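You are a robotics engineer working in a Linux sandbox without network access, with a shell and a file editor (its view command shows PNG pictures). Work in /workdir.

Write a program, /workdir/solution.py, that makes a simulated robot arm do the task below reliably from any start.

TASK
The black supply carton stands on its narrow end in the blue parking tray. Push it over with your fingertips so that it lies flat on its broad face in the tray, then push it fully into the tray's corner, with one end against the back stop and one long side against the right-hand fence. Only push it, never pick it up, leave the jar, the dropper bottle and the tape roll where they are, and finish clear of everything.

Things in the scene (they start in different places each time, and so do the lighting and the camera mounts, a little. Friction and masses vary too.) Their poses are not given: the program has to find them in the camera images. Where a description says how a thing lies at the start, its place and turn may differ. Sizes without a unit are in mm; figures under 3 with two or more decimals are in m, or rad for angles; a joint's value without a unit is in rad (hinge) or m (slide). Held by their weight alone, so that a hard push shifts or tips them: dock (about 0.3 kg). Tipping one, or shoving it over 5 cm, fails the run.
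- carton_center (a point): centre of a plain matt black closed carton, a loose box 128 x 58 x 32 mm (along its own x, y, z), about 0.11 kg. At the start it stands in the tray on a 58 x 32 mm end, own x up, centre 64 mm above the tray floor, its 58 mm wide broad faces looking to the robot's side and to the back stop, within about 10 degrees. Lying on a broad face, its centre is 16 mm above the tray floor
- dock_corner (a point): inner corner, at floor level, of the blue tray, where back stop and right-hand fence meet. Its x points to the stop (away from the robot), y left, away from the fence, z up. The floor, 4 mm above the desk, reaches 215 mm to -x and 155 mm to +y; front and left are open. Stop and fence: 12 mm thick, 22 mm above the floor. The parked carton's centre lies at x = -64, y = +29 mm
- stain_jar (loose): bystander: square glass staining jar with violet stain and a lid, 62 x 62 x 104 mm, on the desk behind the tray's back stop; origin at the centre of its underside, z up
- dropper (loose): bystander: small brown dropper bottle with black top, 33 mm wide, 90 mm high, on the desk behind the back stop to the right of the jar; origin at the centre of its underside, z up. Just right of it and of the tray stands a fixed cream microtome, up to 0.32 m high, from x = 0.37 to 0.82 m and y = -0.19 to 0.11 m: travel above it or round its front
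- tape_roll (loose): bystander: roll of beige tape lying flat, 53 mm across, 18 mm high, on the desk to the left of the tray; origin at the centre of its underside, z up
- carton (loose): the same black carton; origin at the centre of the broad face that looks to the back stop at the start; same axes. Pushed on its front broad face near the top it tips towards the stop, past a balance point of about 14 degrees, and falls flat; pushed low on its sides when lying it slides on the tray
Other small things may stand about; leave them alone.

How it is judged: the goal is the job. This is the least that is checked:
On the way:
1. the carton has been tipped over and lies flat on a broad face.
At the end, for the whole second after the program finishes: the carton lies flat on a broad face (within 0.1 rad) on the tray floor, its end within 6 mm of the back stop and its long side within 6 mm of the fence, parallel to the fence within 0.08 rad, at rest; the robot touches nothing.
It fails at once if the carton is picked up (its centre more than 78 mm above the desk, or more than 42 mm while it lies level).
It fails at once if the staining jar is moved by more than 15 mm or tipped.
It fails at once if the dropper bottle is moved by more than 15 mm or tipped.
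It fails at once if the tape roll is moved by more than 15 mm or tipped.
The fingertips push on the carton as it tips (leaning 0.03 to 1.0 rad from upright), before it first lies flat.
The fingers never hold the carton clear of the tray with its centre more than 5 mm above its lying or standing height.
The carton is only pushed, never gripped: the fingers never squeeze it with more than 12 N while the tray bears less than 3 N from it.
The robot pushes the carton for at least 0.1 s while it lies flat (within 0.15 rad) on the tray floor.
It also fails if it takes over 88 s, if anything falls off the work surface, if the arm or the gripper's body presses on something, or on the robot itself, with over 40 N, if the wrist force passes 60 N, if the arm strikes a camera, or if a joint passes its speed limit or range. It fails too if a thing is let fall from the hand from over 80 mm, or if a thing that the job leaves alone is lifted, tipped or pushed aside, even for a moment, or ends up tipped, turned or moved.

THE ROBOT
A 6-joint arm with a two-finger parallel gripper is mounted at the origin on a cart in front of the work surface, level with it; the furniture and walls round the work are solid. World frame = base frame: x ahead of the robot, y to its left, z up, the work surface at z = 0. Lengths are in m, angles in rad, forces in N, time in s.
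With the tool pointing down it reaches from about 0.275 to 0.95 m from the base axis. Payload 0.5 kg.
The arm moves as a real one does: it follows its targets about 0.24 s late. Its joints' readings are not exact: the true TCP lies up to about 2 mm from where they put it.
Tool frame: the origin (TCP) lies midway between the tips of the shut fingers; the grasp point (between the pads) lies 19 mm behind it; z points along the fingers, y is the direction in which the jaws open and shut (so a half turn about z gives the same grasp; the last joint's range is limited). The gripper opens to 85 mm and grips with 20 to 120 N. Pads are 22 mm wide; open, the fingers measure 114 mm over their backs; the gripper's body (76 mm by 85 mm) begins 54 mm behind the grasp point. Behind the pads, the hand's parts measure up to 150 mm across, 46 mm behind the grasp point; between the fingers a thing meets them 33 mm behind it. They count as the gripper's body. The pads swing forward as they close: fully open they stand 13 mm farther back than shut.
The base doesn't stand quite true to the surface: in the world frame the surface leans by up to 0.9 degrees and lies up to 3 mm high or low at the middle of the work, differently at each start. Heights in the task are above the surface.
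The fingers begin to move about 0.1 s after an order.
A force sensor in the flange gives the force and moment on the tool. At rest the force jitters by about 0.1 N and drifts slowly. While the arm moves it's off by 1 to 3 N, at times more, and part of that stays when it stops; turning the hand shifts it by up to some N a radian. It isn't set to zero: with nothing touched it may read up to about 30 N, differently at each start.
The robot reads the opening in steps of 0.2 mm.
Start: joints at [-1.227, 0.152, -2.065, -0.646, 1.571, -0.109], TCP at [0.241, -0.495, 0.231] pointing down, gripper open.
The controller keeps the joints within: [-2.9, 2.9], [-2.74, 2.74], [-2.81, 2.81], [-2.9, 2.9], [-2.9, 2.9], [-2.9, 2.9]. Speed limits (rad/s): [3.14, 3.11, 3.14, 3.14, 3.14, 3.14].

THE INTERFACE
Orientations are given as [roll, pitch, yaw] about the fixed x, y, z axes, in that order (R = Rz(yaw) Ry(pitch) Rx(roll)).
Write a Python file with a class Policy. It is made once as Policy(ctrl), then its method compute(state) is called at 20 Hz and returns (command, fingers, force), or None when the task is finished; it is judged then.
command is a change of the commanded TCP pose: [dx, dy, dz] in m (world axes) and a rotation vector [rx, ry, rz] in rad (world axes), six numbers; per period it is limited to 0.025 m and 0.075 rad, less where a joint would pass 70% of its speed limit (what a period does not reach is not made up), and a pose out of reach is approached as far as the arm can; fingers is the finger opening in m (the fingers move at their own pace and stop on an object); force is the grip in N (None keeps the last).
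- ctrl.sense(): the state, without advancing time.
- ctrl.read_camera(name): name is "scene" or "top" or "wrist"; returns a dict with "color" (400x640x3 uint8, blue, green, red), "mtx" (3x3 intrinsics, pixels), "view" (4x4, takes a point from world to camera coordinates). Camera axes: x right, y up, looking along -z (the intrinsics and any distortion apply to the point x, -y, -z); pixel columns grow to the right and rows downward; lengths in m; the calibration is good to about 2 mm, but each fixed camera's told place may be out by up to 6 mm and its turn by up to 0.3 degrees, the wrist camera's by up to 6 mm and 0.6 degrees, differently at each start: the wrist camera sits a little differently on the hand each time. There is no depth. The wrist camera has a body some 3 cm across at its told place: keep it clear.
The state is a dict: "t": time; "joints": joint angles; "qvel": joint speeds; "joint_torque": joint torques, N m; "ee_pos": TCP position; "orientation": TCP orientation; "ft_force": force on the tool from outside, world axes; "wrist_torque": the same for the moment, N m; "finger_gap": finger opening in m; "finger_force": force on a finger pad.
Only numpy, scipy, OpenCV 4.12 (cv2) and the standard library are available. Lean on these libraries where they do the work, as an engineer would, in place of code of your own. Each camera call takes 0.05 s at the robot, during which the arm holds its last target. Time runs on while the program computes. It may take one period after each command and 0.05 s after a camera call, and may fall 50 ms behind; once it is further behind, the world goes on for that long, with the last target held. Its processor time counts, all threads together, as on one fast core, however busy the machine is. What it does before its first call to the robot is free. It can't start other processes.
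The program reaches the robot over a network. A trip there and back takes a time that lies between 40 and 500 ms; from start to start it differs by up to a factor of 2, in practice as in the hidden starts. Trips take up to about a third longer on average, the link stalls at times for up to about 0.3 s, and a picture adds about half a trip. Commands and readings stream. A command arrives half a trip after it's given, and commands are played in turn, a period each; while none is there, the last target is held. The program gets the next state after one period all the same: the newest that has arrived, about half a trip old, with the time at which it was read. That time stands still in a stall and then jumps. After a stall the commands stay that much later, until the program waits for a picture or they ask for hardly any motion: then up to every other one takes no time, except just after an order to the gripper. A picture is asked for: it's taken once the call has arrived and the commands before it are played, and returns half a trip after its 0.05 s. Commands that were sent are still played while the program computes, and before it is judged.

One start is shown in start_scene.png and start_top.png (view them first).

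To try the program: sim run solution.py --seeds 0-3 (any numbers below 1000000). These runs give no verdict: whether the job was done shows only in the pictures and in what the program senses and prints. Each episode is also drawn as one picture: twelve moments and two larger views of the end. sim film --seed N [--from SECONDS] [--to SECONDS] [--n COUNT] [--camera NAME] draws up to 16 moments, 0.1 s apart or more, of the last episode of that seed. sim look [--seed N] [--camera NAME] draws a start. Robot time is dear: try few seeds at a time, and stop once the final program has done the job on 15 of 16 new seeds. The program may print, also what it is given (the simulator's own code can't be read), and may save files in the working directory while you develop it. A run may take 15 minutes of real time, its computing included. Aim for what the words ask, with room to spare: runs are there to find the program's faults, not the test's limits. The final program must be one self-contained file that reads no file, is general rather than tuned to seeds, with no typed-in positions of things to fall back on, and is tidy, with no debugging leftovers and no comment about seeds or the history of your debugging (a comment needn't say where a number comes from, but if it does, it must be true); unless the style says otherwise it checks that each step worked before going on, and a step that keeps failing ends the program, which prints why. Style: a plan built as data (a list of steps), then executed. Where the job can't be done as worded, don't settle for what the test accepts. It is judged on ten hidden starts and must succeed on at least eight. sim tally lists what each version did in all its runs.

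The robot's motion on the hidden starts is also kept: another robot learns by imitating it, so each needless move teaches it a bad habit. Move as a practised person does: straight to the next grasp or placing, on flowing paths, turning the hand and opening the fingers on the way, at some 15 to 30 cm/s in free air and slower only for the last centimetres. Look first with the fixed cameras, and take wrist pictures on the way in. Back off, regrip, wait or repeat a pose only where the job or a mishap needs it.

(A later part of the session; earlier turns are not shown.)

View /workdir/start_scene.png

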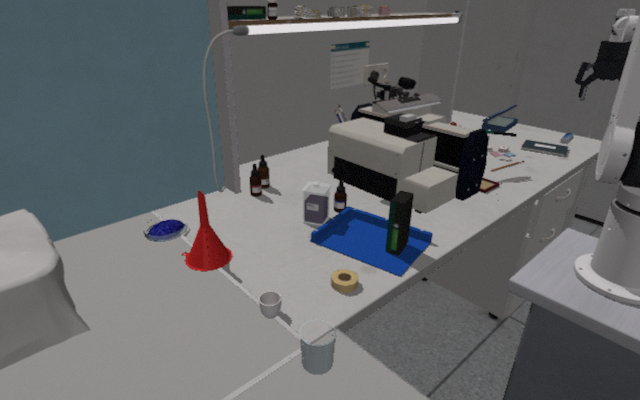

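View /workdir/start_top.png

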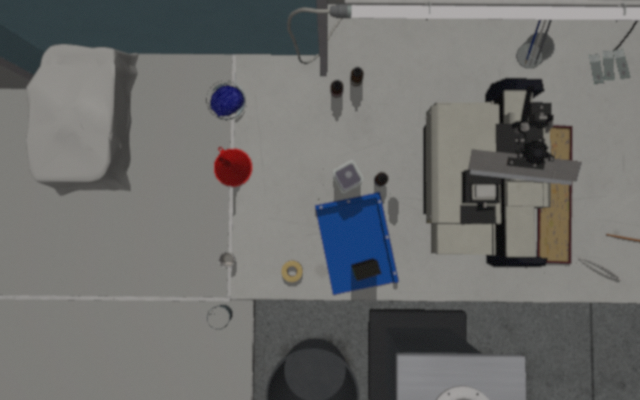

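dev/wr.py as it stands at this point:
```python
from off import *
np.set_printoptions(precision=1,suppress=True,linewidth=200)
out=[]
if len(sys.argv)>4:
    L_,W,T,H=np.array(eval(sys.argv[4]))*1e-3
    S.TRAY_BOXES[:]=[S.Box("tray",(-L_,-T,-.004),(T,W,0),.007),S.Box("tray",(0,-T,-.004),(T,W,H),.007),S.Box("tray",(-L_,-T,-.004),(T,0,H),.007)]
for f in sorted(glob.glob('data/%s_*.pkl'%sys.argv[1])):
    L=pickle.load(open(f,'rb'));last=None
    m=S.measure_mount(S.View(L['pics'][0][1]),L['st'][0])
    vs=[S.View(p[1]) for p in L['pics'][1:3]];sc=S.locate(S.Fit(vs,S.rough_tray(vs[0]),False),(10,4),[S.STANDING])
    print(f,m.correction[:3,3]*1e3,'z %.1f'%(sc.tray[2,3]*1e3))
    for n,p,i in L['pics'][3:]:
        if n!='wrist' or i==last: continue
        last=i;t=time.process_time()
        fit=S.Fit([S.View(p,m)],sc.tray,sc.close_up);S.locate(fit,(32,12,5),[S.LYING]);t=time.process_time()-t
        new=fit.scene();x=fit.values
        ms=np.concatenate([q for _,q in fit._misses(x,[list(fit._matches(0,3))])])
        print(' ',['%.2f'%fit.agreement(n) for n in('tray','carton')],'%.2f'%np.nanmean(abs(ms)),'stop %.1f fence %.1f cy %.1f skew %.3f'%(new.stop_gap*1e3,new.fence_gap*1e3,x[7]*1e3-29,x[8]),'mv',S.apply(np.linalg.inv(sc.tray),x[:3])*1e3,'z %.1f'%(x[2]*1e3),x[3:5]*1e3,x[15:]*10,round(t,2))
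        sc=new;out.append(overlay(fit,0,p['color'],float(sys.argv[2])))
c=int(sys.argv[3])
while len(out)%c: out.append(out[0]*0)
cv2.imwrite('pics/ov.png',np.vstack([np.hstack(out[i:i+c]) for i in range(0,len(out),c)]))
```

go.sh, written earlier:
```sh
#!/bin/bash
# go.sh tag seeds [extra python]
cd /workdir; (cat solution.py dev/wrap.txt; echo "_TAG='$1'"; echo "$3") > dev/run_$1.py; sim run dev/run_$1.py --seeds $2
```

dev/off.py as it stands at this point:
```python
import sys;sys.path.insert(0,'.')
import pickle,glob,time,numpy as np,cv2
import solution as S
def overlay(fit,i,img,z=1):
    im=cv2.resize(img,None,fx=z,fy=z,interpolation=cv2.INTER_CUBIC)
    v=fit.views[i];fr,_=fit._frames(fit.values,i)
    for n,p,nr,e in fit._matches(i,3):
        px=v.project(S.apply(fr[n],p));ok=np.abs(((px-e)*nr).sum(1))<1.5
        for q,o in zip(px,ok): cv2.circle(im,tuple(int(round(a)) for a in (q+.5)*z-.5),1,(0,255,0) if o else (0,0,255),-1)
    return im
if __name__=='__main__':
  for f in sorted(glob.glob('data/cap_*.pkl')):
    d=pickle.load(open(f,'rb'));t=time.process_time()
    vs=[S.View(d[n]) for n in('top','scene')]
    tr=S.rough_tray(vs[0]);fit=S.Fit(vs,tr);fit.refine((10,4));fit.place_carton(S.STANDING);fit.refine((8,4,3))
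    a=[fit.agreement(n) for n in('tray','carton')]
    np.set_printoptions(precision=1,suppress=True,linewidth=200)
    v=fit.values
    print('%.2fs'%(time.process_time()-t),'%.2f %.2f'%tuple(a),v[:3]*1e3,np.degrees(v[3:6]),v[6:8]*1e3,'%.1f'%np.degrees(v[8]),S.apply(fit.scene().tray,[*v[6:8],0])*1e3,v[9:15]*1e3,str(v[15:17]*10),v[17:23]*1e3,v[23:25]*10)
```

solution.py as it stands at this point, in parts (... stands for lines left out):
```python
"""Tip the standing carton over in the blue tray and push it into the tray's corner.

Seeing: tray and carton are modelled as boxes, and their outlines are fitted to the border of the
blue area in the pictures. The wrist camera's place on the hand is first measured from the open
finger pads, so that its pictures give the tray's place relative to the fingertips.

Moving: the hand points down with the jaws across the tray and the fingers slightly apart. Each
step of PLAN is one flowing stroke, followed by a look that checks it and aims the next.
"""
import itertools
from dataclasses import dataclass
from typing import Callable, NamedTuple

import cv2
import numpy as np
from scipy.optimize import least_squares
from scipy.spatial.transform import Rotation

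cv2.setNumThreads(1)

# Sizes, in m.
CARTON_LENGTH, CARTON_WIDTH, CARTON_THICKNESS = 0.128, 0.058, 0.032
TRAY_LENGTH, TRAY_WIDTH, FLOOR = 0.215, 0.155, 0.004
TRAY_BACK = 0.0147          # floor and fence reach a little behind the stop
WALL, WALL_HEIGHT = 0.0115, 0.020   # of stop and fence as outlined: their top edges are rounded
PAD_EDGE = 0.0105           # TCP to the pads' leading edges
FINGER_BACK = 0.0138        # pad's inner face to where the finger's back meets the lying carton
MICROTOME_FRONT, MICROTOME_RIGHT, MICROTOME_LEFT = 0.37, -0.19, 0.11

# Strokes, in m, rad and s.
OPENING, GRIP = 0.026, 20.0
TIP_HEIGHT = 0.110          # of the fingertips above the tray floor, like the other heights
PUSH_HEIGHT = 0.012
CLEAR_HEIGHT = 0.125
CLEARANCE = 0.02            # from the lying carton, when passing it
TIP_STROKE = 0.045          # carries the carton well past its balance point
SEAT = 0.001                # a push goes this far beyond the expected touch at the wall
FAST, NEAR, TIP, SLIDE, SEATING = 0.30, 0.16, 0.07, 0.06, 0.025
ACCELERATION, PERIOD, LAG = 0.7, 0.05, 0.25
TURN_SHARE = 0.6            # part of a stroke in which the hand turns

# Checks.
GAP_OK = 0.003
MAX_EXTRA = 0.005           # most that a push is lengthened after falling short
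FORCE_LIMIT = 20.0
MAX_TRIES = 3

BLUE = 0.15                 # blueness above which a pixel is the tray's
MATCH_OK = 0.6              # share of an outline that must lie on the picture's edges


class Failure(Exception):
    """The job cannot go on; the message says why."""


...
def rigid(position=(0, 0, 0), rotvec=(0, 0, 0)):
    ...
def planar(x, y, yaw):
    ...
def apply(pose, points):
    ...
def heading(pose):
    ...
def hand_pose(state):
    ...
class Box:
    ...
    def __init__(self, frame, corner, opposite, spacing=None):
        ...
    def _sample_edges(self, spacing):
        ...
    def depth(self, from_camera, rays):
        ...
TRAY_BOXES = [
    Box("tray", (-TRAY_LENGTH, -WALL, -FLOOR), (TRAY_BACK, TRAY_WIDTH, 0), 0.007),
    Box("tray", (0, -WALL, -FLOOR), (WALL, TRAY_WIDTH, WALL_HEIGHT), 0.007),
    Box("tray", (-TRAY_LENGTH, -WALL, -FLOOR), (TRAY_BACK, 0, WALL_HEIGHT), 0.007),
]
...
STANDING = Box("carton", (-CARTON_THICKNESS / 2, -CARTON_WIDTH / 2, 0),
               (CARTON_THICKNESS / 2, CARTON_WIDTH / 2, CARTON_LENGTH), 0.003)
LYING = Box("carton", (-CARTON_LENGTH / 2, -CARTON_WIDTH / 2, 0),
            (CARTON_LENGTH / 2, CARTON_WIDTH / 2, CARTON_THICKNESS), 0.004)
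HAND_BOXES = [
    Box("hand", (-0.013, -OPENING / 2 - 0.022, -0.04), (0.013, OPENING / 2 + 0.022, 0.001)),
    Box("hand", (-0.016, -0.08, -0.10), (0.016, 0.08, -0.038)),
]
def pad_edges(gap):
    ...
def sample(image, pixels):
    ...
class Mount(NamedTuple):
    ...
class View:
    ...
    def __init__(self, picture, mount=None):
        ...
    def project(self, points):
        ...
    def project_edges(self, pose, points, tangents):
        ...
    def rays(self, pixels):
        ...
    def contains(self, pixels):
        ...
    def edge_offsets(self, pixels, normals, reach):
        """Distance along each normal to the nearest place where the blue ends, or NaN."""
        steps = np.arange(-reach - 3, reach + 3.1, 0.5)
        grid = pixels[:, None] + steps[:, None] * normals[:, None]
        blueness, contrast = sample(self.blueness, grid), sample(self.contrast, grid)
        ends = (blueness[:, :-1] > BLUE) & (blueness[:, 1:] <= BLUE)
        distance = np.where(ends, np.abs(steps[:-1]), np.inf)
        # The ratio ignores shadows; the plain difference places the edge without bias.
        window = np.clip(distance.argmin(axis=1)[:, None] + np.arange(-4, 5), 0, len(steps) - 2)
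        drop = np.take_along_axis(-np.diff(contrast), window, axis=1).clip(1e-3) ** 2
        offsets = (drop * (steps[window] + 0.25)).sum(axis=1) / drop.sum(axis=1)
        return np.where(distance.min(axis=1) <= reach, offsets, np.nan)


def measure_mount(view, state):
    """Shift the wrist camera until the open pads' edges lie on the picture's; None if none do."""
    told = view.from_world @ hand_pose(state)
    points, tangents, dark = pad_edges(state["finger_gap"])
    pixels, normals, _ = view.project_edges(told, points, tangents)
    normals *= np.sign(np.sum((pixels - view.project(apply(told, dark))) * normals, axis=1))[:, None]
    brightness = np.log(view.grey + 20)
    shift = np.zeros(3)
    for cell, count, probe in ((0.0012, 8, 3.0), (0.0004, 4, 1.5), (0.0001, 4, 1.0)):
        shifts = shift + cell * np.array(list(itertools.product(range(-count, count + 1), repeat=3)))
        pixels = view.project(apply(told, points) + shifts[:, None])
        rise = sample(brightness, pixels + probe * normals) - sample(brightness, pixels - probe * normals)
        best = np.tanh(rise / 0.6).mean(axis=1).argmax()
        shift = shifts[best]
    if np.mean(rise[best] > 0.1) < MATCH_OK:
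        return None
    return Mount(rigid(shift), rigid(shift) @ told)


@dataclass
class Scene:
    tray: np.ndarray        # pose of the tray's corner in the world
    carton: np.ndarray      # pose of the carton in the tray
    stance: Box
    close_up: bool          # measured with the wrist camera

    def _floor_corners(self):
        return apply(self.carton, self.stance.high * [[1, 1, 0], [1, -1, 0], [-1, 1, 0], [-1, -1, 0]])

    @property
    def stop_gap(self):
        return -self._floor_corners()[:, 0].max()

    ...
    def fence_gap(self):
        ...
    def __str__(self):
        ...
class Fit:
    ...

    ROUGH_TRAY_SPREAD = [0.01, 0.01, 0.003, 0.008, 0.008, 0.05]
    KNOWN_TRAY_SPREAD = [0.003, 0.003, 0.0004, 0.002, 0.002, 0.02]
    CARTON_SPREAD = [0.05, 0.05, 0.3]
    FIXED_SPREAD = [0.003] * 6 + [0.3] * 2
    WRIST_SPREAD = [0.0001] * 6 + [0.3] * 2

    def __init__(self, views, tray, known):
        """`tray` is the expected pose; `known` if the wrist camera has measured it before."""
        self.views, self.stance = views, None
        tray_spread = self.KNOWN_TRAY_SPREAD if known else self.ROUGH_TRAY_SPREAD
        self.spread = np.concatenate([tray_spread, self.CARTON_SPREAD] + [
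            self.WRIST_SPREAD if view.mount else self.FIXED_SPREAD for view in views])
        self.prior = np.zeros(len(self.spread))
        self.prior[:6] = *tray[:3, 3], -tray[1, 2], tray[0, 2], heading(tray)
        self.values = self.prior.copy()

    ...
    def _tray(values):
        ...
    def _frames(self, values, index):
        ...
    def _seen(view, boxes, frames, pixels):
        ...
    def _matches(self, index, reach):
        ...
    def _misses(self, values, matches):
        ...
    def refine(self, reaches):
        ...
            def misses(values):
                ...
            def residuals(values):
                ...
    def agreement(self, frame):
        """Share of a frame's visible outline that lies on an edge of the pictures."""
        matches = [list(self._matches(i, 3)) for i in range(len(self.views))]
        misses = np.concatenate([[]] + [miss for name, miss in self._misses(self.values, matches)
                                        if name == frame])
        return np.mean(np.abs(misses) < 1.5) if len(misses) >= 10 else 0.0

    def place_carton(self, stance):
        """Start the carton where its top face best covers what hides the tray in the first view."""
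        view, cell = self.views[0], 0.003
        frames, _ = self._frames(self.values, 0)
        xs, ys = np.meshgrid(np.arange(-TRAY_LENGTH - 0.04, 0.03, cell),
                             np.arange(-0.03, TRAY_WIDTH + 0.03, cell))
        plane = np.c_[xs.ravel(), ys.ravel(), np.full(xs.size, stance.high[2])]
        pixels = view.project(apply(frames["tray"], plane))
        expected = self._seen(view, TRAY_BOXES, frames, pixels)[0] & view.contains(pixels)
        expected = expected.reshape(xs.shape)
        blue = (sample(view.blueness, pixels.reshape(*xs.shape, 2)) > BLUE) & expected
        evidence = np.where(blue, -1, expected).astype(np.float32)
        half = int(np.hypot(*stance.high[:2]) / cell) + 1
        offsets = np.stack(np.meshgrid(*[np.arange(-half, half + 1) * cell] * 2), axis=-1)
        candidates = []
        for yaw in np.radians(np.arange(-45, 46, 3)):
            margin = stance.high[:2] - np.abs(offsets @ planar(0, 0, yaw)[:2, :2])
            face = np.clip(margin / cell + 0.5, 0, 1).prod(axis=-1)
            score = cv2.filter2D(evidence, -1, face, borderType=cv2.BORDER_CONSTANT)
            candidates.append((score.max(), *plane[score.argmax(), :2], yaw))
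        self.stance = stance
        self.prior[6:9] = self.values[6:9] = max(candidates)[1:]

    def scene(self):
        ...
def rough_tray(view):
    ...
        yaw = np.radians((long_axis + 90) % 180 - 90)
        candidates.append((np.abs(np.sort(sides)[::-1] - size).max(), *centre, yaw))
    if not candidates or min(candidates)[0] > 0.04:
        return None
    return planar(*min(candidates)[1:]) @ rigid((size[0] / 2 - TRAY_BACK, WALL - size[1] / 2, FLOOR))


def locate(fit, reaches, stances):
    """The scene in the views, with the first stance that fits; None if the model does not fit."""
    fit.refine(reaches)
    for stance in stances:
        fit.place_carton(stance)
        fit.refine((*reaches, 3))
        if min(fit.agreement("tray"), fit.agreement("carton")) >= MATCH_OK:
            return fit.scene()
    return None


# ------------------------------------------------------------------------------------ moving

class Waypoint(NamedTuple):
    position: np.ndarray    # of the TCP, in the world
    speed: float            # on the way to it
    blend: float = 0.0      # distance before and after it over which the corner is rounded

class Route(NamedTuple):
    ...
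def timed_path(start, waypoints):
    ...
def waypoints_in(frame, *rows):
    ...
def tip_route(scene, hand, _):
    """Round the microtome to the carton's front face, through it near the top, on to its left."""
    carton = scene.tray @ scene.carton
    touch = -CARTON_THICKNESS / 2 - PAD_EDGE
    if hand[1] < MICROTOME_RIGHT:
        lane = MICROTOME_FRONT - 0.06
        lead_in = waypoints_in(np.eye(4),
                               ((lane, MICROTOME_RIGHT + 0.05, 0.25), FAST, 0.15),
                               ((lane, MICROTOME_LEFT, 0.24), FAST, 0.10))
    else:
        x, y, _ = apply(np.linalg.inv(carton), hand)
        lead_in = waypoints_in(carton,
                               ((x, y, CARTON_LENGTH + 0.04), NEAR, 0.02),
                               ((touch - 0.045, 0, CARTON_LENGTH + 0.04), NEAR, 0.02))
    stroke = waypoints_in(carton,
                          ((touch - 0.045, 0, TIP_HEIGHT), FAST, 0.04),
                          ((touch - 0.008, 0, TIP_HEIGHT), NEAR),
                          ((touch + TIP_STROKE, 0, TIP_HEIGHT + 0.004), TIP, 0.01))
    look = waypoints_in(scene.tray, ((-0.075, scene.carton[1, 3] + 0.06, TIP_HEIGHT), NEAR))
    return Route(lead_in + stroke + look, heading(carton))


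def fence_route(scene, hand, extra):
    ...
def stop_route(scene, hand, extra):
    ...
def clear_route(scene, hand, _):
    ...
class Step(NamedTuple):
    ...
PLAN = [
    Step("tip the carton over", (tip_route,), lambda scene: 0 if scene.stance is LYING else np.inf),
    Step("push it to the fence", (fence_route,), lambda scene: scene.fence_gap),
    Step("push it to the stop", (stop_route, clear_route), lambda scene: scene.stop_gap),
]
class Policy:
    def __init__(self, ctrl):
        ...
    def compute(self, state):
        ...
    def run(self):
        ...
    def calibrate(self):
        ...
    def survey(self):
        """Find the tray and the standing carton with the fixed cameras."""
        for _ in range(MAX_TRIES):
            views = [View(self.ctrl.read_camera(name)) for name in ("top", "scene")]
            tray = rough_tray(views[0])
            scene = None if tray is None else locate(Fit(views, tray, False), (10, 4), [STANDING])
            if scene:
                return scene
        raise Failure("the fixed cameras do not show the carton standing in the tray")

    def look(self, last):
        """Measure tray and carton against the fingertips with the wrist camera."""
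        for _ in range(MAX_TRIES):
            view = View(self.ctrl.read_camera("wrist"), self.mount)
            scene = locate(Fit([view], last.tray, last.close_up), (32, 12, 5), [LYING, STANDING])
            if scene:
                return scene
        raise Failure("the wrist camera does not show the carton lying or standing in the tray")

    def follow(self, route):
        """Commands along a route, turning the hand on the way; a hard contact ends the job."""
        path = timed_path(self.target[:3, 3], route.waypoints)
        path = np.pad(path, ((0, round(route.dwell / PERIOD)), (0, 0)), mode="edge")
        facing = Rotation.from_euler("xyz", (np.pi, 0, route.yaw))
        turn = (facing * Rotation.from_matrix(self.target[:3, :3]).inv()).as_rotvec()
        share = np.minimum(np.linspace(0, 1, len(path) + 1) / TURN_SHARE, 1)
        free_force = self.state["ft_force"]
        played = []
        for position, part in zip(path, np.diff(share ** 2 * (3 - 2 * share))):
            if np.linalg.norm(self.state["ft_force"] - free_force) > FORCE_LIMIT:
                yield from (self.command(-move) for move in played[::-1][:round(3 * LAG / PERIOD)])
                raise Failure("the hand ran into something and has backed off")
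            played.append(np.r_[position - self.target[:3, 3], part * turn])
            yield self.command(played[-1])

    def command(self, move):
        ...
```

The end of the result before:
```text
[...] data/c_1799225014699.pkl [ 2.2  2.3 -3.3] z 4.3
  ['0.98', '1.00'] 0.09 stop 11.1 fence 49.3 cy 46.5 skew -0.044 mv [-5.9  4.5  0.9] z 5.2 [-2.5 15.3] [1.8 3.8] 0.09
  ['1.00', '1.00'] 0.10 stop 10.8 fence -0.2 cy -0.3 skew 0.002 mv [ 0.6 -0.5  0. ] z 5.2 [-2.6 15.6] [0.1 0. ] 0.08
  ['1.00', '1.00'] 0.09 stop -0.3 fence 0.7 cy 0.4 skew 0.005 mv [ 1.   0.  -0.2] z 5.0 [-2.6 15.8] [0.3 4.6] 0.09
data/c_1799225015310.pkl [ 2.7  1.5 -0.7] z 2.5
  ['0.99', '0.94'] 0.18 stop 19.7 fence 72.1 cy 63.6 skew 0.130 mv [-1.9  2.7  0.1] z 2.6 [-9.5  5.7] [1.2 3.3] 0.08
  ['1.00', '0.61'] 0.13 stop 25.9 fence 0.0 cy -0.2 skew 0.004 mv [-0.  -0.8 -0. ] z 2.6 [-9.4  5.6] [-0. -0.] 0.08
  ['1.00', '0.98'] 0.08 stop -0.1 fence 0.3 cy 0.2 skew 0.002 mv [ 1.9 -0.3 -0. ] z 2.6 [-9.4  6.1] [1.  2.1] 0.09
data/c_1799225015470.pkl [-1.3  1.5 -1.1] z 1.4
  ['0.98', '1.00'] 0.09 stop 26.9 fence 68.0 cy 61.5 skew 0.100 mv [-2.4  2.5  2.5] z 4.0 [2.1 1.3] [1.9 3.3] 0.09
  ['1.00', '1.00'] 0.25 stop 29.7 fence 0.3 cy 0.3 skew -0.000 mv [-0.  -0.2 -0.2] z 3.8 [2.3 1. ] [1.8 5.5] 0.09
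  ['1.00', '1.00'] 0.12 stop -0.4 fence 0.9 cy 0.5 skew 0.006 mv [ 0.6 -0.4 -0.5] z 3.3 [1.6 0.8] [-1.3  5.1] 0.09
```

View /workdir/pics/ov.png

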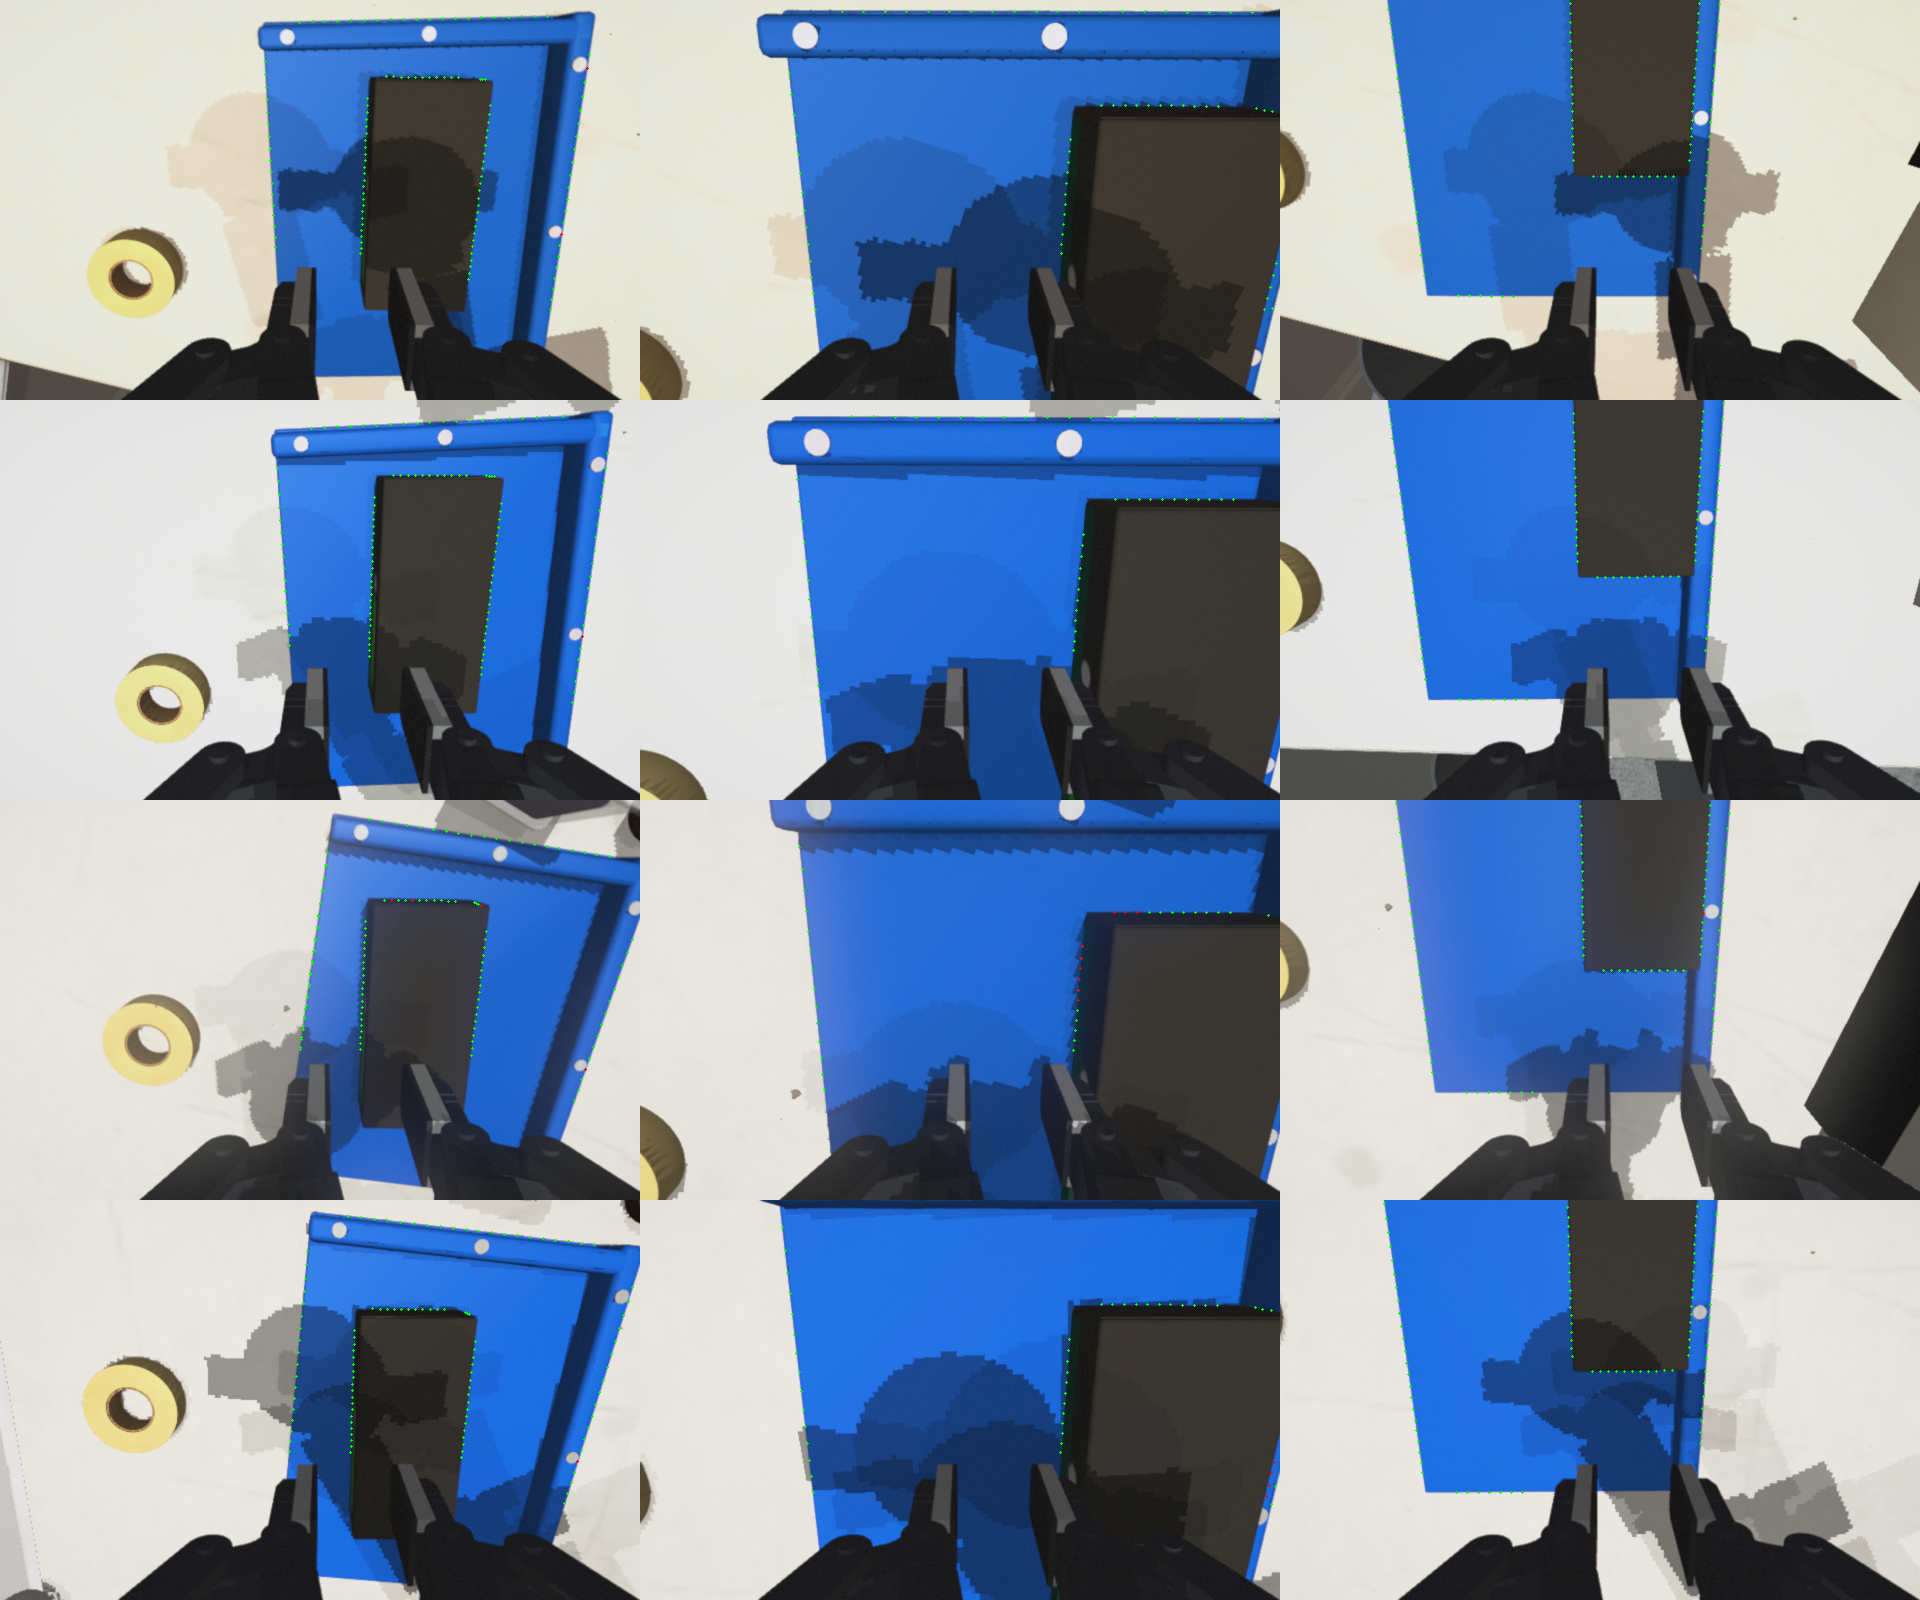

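```bash
cd /workdir; export OMP_NUM_THREADS=1; cat > dev/stat.py <<'E'
from off import *
np.set_printoptions(precision=2,suppress=True,linewidth=200)
for f in sorted(glob.glob('data/[abc]_*.pkl')):
    L=pickle.load(open(f,'rb'));last=None
    m=S.measure_mount(S.View(L['pics'][0][1]),L['st'][0])
    vs=[S.View(p[1]) for p in L['pics'][1:3]];fit=S.Fit(vs,S.rough_tray(vs[0]),False);sc=S.locate(fit,(10,4),[S.STANDING])
    c=L['pics'][1][1]['color'].astype(float);k=((c[...,1]-c[...,0])/(c[...,1]+c[...,0]+20)>.15)&(c[...,2]<1.4*c[...,1]);k[:,400:]=0
    yy,xx=np.nonzero(k);T=np.linalg.inv(fit._frames(fit.values,0)[0]['tray']);r=vs[0].rays(np.c_[xx,yy])@T[:3,:3].T;p=T[:3,3]+r*((.014-T[2,3])/r[:,2:])
    print(f,'tape',np.median(p,0)[:2]*1e3)
    for n,p,i in L['pics'][3:]:
        if n!='wrist' or i==last: continue
        last=i;v=S.View(p,m);fit=S.Fit([v],sc.tray,sc.close_up);sc=S.locate(fit,(32,12,5),[S.LYING])
        fr=fit._frames(fit.values,0)[0];o=[]
        for nm,P,N,E in fit._matches(0,3):
            px=v.project(S.apply(fr[nm],P));a=S.sample(v.blueness,(px-2*N)[None])[0];b=S.sample(v.blueness,(px+2*N)[None])[0]
            o+=[nm,np.percentile(a,[10,50]),np.percentile(b,[50,90]),np.percentile(a-b,[10]).round(2)]
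        print('  ',*o)
E
python3 dev/stat.py; sim film --seed 2 --from 9.6 --to 11 --n 2
```

```text
data/a_1799224507286.pkl tape [-134.23  237.14]
   tray [0.23 0.25] [-0.04 -0.03] [0.27] carton [0.26 0.28] [0.11 0.16] [0.1]
data/a_1799224507862.pkl tape [-103.83  238.45]
   tray [0.28 0.3 ] [-0.01 -0.  ] [0.29] carton [0.28 0.29] [-0.02 -0.  ] [0.29]
data/b_1799224840766.pkl tape [-128.35  242.74]
   tray [0.23 0.26] [-0.01 -0.01] [0.24] carton [0.25 0.28] [-0.04  0.01] [0.25]
   tray [0.28 0.28] [-0.02 -0.01] [0.3] carton [0.25 0.26] [-0.05 -0.03] [0.29]
data/b_1799224841466.pkl tape [-124.02  240.09]
   tray [0.26 0.27] [-0.01 -0.  ] [0.28] carton [0.28 0.29] [-0.    0.04] [0.24]
   tray [0.27 0.29] [-0.01 -0.01] [0.3] carton [0.28 0.29] [-0.04 -0.02] [0.3]
data/b_1799224843563.pkl tape [-99.99 246.21]
   tray [0.25 0.26] [-0.01  0.01] [0.24] carton [0.28 0.29] [0.08 0.15] [0.14]
   tray [0.27 0.28] [0.01 0.01] [0.27] carton [0.28 0.29] [0.13 0.15] [0.13]
   tray [0.26 0.28] [0.   0.01] [0.26] carton [0.2  0.28] [0.03 0.08] [0.19]
data/b_1799224845059.pkl tape [-100.    243.67]
   tray [0.27 0.29] [-0.01 -0.  ] [0.28] carton [0.29 0.3 ] [0.01 0.03] [0.26]
   tray [0.24 0.25] [-0.02 -0.02] [0.26] carton [0.29 0.3 ] [-0.03  0.01] [0.29]
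   tray [0.28 0.3 ] [-0.01 -0.01] [0.29] carton [0.26 0.3 ] [-0.04 -0.02] [0.31]
data/c_1799225014348.pkl tape [-128.29  241.06]
   tray [0.25 0.27] [-0.03 -0.02] [0.29] carton [0.26 0.27] [-0.03  0.03] [0.25]
   tray [0.27 0.28] [-0.03 -0.02] [0.3] carton [0.26 0.28] [0.01 0.07] [0.22]
   tray [0.27 0.29] [-0.03 -0.02] [0.31] carton [0.26 0.28] [-0.07 -0.05] [0.31]
data/c_1799225014699.pkl tape [-146.57  219.92]
   tray [0.27 0.3 ] [0.   0.01] [0.28] carton [0.3  0.31] [-0.01  0.02] [0.3]
   tray [0.3  0.31] [-0.  0.] [0.3] carton [0.32 0.33] [-0.02  0.01] [0.31]
   tray [0.31 0.32] [0. 0.] [0.31] carton [0.29 0.3 ] [-0.01  0.01] [0.28]
data/c_1799225015310.pkl tape [-127.11  243.  ]
   tray [0.21 0.24] [-0.01 -0.01] [0.22] carton [0.25 0.27] [0.11 0.15] [0.1]
   tray [0.25 0.25] [-0.01 -0.01] [0.26] carton [0.28 0.3 ] [0.15 0.17] [0.12]
   tray [0.26 0.26] [-0.01 -0.01] [0.26] carton [0.25 0.29] [0.09 0.13] [0.16]
data/c_1799225015470.pkl tape [-99.67 246.07]
   tray [0.29 0.31] [-0.01 -0.01] [0.3] carton [0.28 0.3 ] [0.   0.02] [0.27]
   tray [0.31 0.31] [-0.01 -0.  ] [0.32] carton [0.28 0.3 ] [0.03 0.2 ] [0.13]
   tray [0.3  0.32] [-0.02 -0.01] [0.32] carton [0.29 0.31] [0.01 0.02] [0.29]
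picture: /workdir/pics/part_1_2.png
```

View /workdir/pics/part_1_2.png

```bash
cd /workdir; python3 - <<'E'
s=open('solution.py').read()
def rep(a,b):
    global s
    assert s.count(a)==1,(a,s.count(a)); s=s.replace(a,b)
rep('''        steps = np.arange(-reach - 3, reach + 3.1, 0.5)
''','''        steps = np.arange(-reach - 5, reach + 5.1, 0.5)
''')
rep('''        ends = (blueness[:, :-1] > BLUE) & (blueness[:, 1:] <= BLUE)
        distance = np.where(ends, np.abs(steps[:-1]), np.inf)
''','''        inner, outer = np.roll(blueness, 3, axis=1), np.roll(blueness, -3, axis=1)
        fall = inner - outer
        ends = (fall == maximum_filter1d(fall, 9)) & (fall > BLUE_FALL)
        distance = np.where(ends & (inner > BLUE) & (outer < HAZY), np.abs(steps), np.inf)
''')
rep("from scipy.optimize","from scipy.ndimage import maximum_filter1d\nfrom scipy.optimize")
rep('''MATCH_OK =''','''HAZY = 0.21                 # most blueness that haze on the lens gives a dark thing beside it
BLUE_FALL = 0.06            # least fall in blueness across the tray's outline
MATCH_OK =''')
rep("OPENING, GRIP = 0.026","OPENING, GRIP = 0.016")
rep("CLEARANCE = 0.02  ","CLEARANCE = 0.016 ")
open('solution.py','w').write(s)
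E
export OMP_NUM_THREADS=1; sed -i 's/^import solution as S/import solution as S/' dev/off.py; cp solution.py /tmp/sol.py; sed -i 's/OPENING, GRIP = 0.016/OPENING, GRIP = 0.026/' solution.py;  python3 dev/wr.py '[abc]' 1 3; cp /tmp/sol.py solution.py
python3 - <<'E'
import sys;sys.path.insert(0,'dev')
from off import *
for f in sorted(glob.glob('data/cap_*.pkl')):
    d=pickle.load(open(f,'rb'));vs=[S.View(d[n]) for n in('top','scene')];fit=S.Fit(vs,S.rough_tray(vs[0]),False)
    print(S.locate(fit,(10,4),[S.STANDING]),[round(fit.agreement(n),2) for n in('tray','carton')],np.round(fit.values[:3]*1e3,1))
E
```

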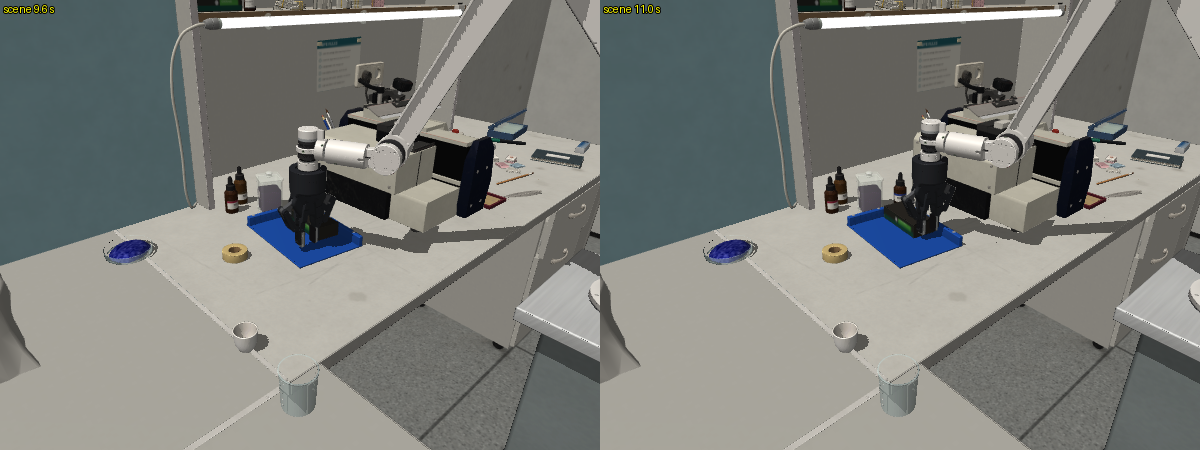

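```text
data/a_1799224507286.pkl [-3.7  3.4  0.6] z 2.9
  ['0.96', '1.00'] 0.13 stop 30.1 fence 44.6 cy 42.8 skew -0.026 mv [-0.2 -2.2 -1. ] z 1.9 [-8.5 16.5] [1.4 3.5] 0.08
data/a_1799224507862.pkl [2.4 4.3 0.4] z 3.2
  ['1.00', '1.00'] 0.12 stop 14.9 fence 63.4 cy 59.3 skew 0.064 mv [-2.7  6.6  1.6] z 4.8 [0.5 6.9] [1.5 2.4] 0.07
data/b_1799224840766.pkl [ 0.6  1.3 -1.8] z 2.2
  ['1.00', '1.00'] 0.16 stop 34.8 fence 44.8 cy 38.3 skew -0.099 mv [-2.1  4.3 -1.3] z 0.9 [ -6.9 -10.3] [1.4 3.3] 0.08
  ['1.00', '1.00'] 0.06 stop 34.9 fence 5.8 cy 4.6 skew -0.019 mv [-0.  -0.2 -0. ] z 0.9 [ -6.9 -10.3] [-0. -0.] 0.07
data/b_1799224841466.pkl [ 1.7 -3.6  1.9] z 1.8
  ['1.00', '1.00'] 0.14 stop 32.6 fence 43.6 cy 35.0 skew -0.130 mv [-4.3  0.6 -0.3] z 1.5 [2.  4.6] [2.4 5.8] 0.08
  ['1.00', '1.00'] 0.09 stop 32.3 fence 7.0 cy 3.9 skew -0.048 mv [-0.   0.5  0. ] z 1.5 [2.  4.6] [0. 0.] 0.07
data/b_1799224843563.pkl [ 0.5 -1.8  5.2] z 3.5
  ['0.98', '1.00'] 0.11 stop 21.6 fence 43.6 cy 37.2 skew -0.097 mv [0.5 2.4 2.5] z 5.9 [-8.8 14.8] [2.2 4.1] 0.08
  ['1.00', '1.00'] 0.13 stop 19.4 fence 5.4 cy 3.7 skew -0.027 mv [-0.3  0.4 -0.4] z 5.5 [-9.3 14. ] [0.  3.4] 0.07
  ['1.00', '1.00'] 0.10 stop 5.0 fence 4.3 cy 4.2 skew 0.003 mv [-0.3  0.3  0. ] z 5.5 [-8.6 14.9] [2. 3.] 0.08
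data/b_1799224845059.pkl [1.  5.2 2.4] z 0.7
  ['0.97', '1.00'] 0.11 stop 20.1 fence 51.2 cy 42.6 skew -0.131 mv [-4.4 -1.1  1.5] z 2.1 [-5.7  0.3] [2.7 5.8] 0.08
  ['1.00', '0.96'] 0.11 stop 19.0 fence 5.9 cy 3.3 skew -0.041 mv [ 0.   0.7 -0.2] z 1.9 [-5.9 -0.1] [0.  1.3] 0.08
  ['1.00', '1.00'] 0.09 stop 5.0 fence 4.2 cy 4.1 skew -0.003 mv [ 0. -1.  0.] z 1.9 [-5.   0.8] [2.5 4.3] 0.07
data/c_1799225014348.pkl [-1.9  2.9 -0.4] z 3.5
  ['0.97', '1.00'] 0.10 stop 14.6 fence 44.0 cy 41.9 skew -0.034 mv [-3.   3.2 -0.8] z 2.8 [-12.3   7.6] [2.3 5.6] 0.08
  ['1.00', '1.00'] 0.19 stop 15.2 fence 0.5 cy 0.3 skew -0.003 mv [ 0.5 -1.1 -0. ] z 2.8 [-11.9   7.9] [2.6 5.5] 0.07
  ['1.00', '1.00'] 0.11 stop 0.0 fence 0.2 cy 0.2 skew -0.000 mv [ 1.  -1.4 -0.2] z 2.6 [-12.1   8.5] [0.7 4.7] 0.08
data/c_1799225014699.pkl [ 2.2  2.3 -3.3] z 4.4
  ['0.98', '1.00'] 0.11 stop 11.1 fence 49.3 cy 46.5 skew -0.044 mv [-6.   4.3  0.8] z 5.2 [-3.4 15.4] [1.9 4.1] 0.09
  ['1.00', '1.00'] 0.10 stop 10.9 fence -0.2 cy -0.4 skew 0.003 mv [ 0.6 -0.5  0. ] z 5.2 [-3.5 15.6] [0.1 0. ] 0.08
  ['1.00', '1.00'] 0.09 stop -0.3 fence 0.7 cy 0.3 skew 0.005 mv [ 1.  -0.  -0.2] z 5.0 [-3.4 15.9] [0.7 5.4] 0.08
data/c_1799225015310.pkl [ 2.7  1.5 -0.7] z 2.7
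  ['0.99', '1.00'] 0.09 stop 18.8 fence 72.3 cy 63.7 skew 0.130 mv [-1.8  2.6 -0. ] z 2.7 [-9.6  4.9] [1.3 3. ] 0.09
  ['1.00', '1.00'] 0.10 stop 25.8 fence 0.2 cy 0.0 skew 0.003 mv [-0.  -0.8 -0. ] z 2.7 [-9.7  5. ] [-0. -0.] 0.12
  ['1.00', '0.98'] 0.09 stop -0.1 fence 0.4 cy 0.3 skew 0.002 mv [ 1.9 -0.3 -0. ] z 2.7 [-9.6  5.6] [1.2 2.2] 0.1
data/c_1799225015470.pkl [-1.3  1.5 -1.1] z 1.4
  ['0.98', '1.00'] 0.09 stop 26.9 fence 68.0 cy 61.5 skew 0.100 mv [-2.5  2.7  2.6] z 4.0 [2.2 1.1] [2.1 3.5] 0.09
  ['1.00', '0.93'] 0.26 stop 29.7 fence 0.3 cy 0.3 skew -0.001 mv [-0.  -0.2 -0.2] z 3.8 [2.3 0.9] [1.9 5.4] 0.09
  ['1.00', '1.00'] 0.11 stop -0.3 fence 0.9 cy 0.5 skew 0.006 mv [ 0.6 -0.4 -0.5] z 3.3 [1.7 0.7] [-1.2  5.7] 0.09
carton standing, 144.3 mm from the stop, 54.4 mm from the fence, skew 0.073 rad [np.float64(0.97), np.float64(0.97)] [656.6 213.2   3.3]
carton standing, 158.5 mm from the stop, 45.5 mm from the fence, skew -0.004 rad [np.float64(0.97), np.float64(0.99)] [634.5 304.6   2.8]
carton standing, 161.2 mm from the stop, 47.4 mm from the fence, skew -0.081 rad [np.float64(0.96), np.float64(0.98)] [611.4 206.9   2.2]
carton standing, 147.5 mm from the stop, 54.4 mm from the fence, skew -0.133 rad [np.float64(0.98), np.float64(0.98)] [6.935e+02 1.833e+02 5.000e-01]
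carton standing, 149.4 mm from the stop, 46.5 mm from the fence, skew -0.090 rad [np.float64(0.97), np.float64(0.99)] [639.1 208.7   3.5]
carton standing, 162.0 mm from the stop, 47.3 mm from the fence, skew -0.101 rad [np.float64(0.97), np.float64(0.99)] [522.4 250.    1.7]
carton standing, 141.8 mm from the stop, 51.2 mm from the fence, skew -0.042 rad [np.float64(0.96), np.float64(1.0)] [550.7 208.4   4.4]
carton standing, 144.5 mm from the stop, 44.5 mm from the fence, skew -0.022 rad [np.float64(0.95), np.float64(0.98)] [584.2 247.9   3.5]
carton standing, 156.2 mm from the stop, 55.0 mm from the fence, skew 0.111 rad [np.float64(0.97), np.float64(0.99)] [627.4 244.8   1.4]
carton standing, 144.9 mm from the stop, 56.7 mm from the fence, skew 0.141 rad [np.float64(0.96), np.float64(0.99)] [683.3 229.    2.8]
carton standing, 149.9 mm from the stop, 38.8 mm from the fence, skew 0.121 rad [np.float64(0.96), np.float64(0.98)] [607.1 228.2   3.6]
carton standing, 160.3 mm from the stop, 58.9 mm from the fence, skew -0.100 rad [np.float64(0.99), np.float64(1.0)] [583.  200.3   2. ]
```

```bash
cd /workdir; python3 - <<'E'
s=open('solution.py').read()
def rep(a,b):
    global s
    assert s.count(a)==1,(a,s.count(a)); s=s.replace(a,b)
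rep('''    def place_carton(self, stance):
        """Start the carton where its top face best covers what hides the tray in the first view."""''','''    def search_carton(self, stance):
        """The place where the carton's top face best covers what hides the tray in the first view."""''')
rep('''        self.stance = stance
        self.prior[6:9] = self.values[6:9] = max(candidates)[1:]
''','''        return planar(*max(candidates)[1:])

    def add_carton(self, stance, pose):
        self.stance = stance
        self.prior[6:9] = self.values[6:9] = *pose[:2, 3], heading(pose)
''')
a=s.index('def locate(');b=s.index('# ------------------------------------------------------------------------------------ moving')
s=s[:a]+'''def locate(fit, reaches, stance, carton=None):
    """The scene with the carton in a stance, near `carton` if given; None if it does not fit."""
    fit.refine(reaches)
    fit.add_carton(stance, fit.search_carton(stance) if carton is None else carton)
    fit.refine((*reaches, 3))
    if min(fit.agreement("tray"), fit.agreement("carton")) < MATCH_OK:
        return None
    return fit.scene()


'''+s[b:]
rep("scene = None if tray is None else locate(Fit(views, tray, False), (10, 4), [STANDING])","scene = None if tray is None else locate(Fit(views, tray), FIXED_REACHES, STANDING)")
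rep("def __init__(self, views, tray, known):","def __init__(self, views, tray, known=False):")
a=s.index('    def look(self');b=s.index('    def follow(self')
s=s[:a]+'''    def look(self, last):
        """Measure the tray and the lying carton against the fingertips with the wrist camera.
        A carton that still stands is behind the hand, so the scene camera looks for that."""
        for _ in range(MAX_TRIES):
            view = View(self.ctrl.read_camera("wrist"), self.mount)
            scene = locate(Fit([view], last.tray, last.close_up), WRIST_REACHES, LYING)
            if not scene and last.stance is STANDING:
                view = View(self.ctrl.read_camera("scene"))
                scene = locate(Fit([view], last.tray), FIXED_REACHES, STANDING, last.carton)
            if scene:
                return scene
        raise Failure("the cameras do not show the carton lying flat or standing in the tray")

'''+s[b:]
rep('''    carton = scene.tray @ scene.carton
    touch = -CARTON_THICKNESS''','''    if scene.stop_gap < CARTON_LENGTH:
        raise Failure(f"the carton would fall onto the stop: {scene}")
    carton = scene.tray @ scene.carton
    touch = -CARTON_THICKNESS''')
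rep('''BLUE = 0.15 ''','''# Pictures.
FIXED_REACHES, WRIST_REACHES = (10, 4), (32, 12, 5)     # edge search distances, in pixels
BLUE = 0.15 ''')
rep("and the fingers slightly apart","and the fingers nearly shut")
open('solution.py','w').write(s)
E
dev/go.sh d 10 '
SEAT=-0.005
_n=[0]
def _miss(sc,h,e):
    r=tip_route(sc,h,e);_n[0]+=1
    if _n[0]==1: r=r._replace(waypoints=[w._replace(position=w.position+[0,0,.04]) for w in r.waypoints[:-1]]+[r.waypoints[-1]._replace(position=r.waypoints[-1].position+[0,0,.02])])
    return r
PLAN[0]=PLAN[0]._replace(routes=(_miss,))'
```

```text
seed 10: ran (12.14 s, 0.19 s of it while the program computed)
  peaks (forces smoothed over 0.04 s; joint_speed as a share of its limit): {'wrist_N': 0.82, 'joint_speed': 0.3}
  printed:
    survey carton standing, 150.1 mm from the stop, 38.8 mm from the fence, skew 0.117 rad [607.2 228.1   3.5] -0.104
      t 5.50 tray moved [-1.8  1.1  0.2] 0.007
    tip the carton over: carton lying, -1.1 mm from the stop, 155.3 mm from the fence, skew -0.004 rad
    Stopped: the cameras do not show the carton lying flat or standing in the tray
    /workdir/data/d_1799225251218.pkl
seed 10 drawn, picture: /workdir/pics/film_23_10.png
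1 run
```

```bash
cd /workdir; python3 - <<'E'
s=open('solution.py').read()
def rep(a,b):
    global s
    assert s.count(a)==1,(a,s.count(a)); s=s.replace(a,b)
rep('''    @property
    def stop_gap''','''    @property
    def in_tray(self):
        inside = self._floor_corners()[:, :2] * (-1, 1)
        return np.all((inside > -0.005) & (inside < np.array([TRAY_LENGTH, TRAY_WIDTH]) + 0.01))

    @property
    def stop_gap''')
rep('''    if min(fit.agreement("tray"), fit.agreement("carton")) < MATCH_OK:
        return None
    return fit.scene()
''','''    scene = fit.scene()
    if scene.in_tray and min(fit.agreement("tray"), fit.agreement("carton")) >= MATCH_OK:
        return scene
    return None
''')
open('solution.py','w').write(s)
E
sed -n '/^_TAG/,$p' dev/run_d.py | tail -n +2 > dev/inject.txt; dev/go.sh d 10 "$(cat dev/inject.txt)"
```

```text
seed 10: ran (20.16 s, 0.13 s of it while the program computed)
  peaks (forces smoothed over 0.04 s; joint_speed as a share of its limit): {'wrist_N': 2.48, 'joint_speed': 0.3}
  printed:
    survey carton standing, 150.1 mm from the stop, 38.8 mm from the fence, skew 0.117 rad [607.2 228.1   3.5] -0.104
      t 5.50 tray moved [ 0.8 -1.   0.4] 0.002
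    tip the carton over: carton standing, 151.3 mm from the stop, 39.3 mm from the fence, skew 0.131 rad
      t 9.67 tray moved [-2.5  1.9 -0.4] 0.004
    tip the carton over: carton lying, 23.8 mm from the stop, 51.6 mm from the fence, skew 0.104 rad
      t 11.95 tray moved [-0.1 -0.4 -0.1] -0.001
    push it to the fence: carton lying, 26.4 mm from the stop, 7.3 mm from the fence, skew 0.016 rad
      t 12.70 tray moved [-0. -0. -0.] -0.0
    push it to the fence: carton lying, 27.2 mm from the stop, 0.9 mm from the fence, skew 0.006 rad
      t 15.95 tray moved [-0.1  0.3 -0.2] 0.001
    push it to the stop: carton lying, 4.8 mm from the stop, 0.3 mm from the fence, skew 0.001 rad
      t 18.58 tray moved [ 0.2  0.  -0.1] 0.001
    push it to the stop: carton lying, -0.1 mm from the stop, 0.3 mm from the fence, skew 0.002 rad
    /workdir/data/d_1799225291523.pkl
seed 10 drawn, picture: /workdir/pics/film_24_10.png
1 run
```

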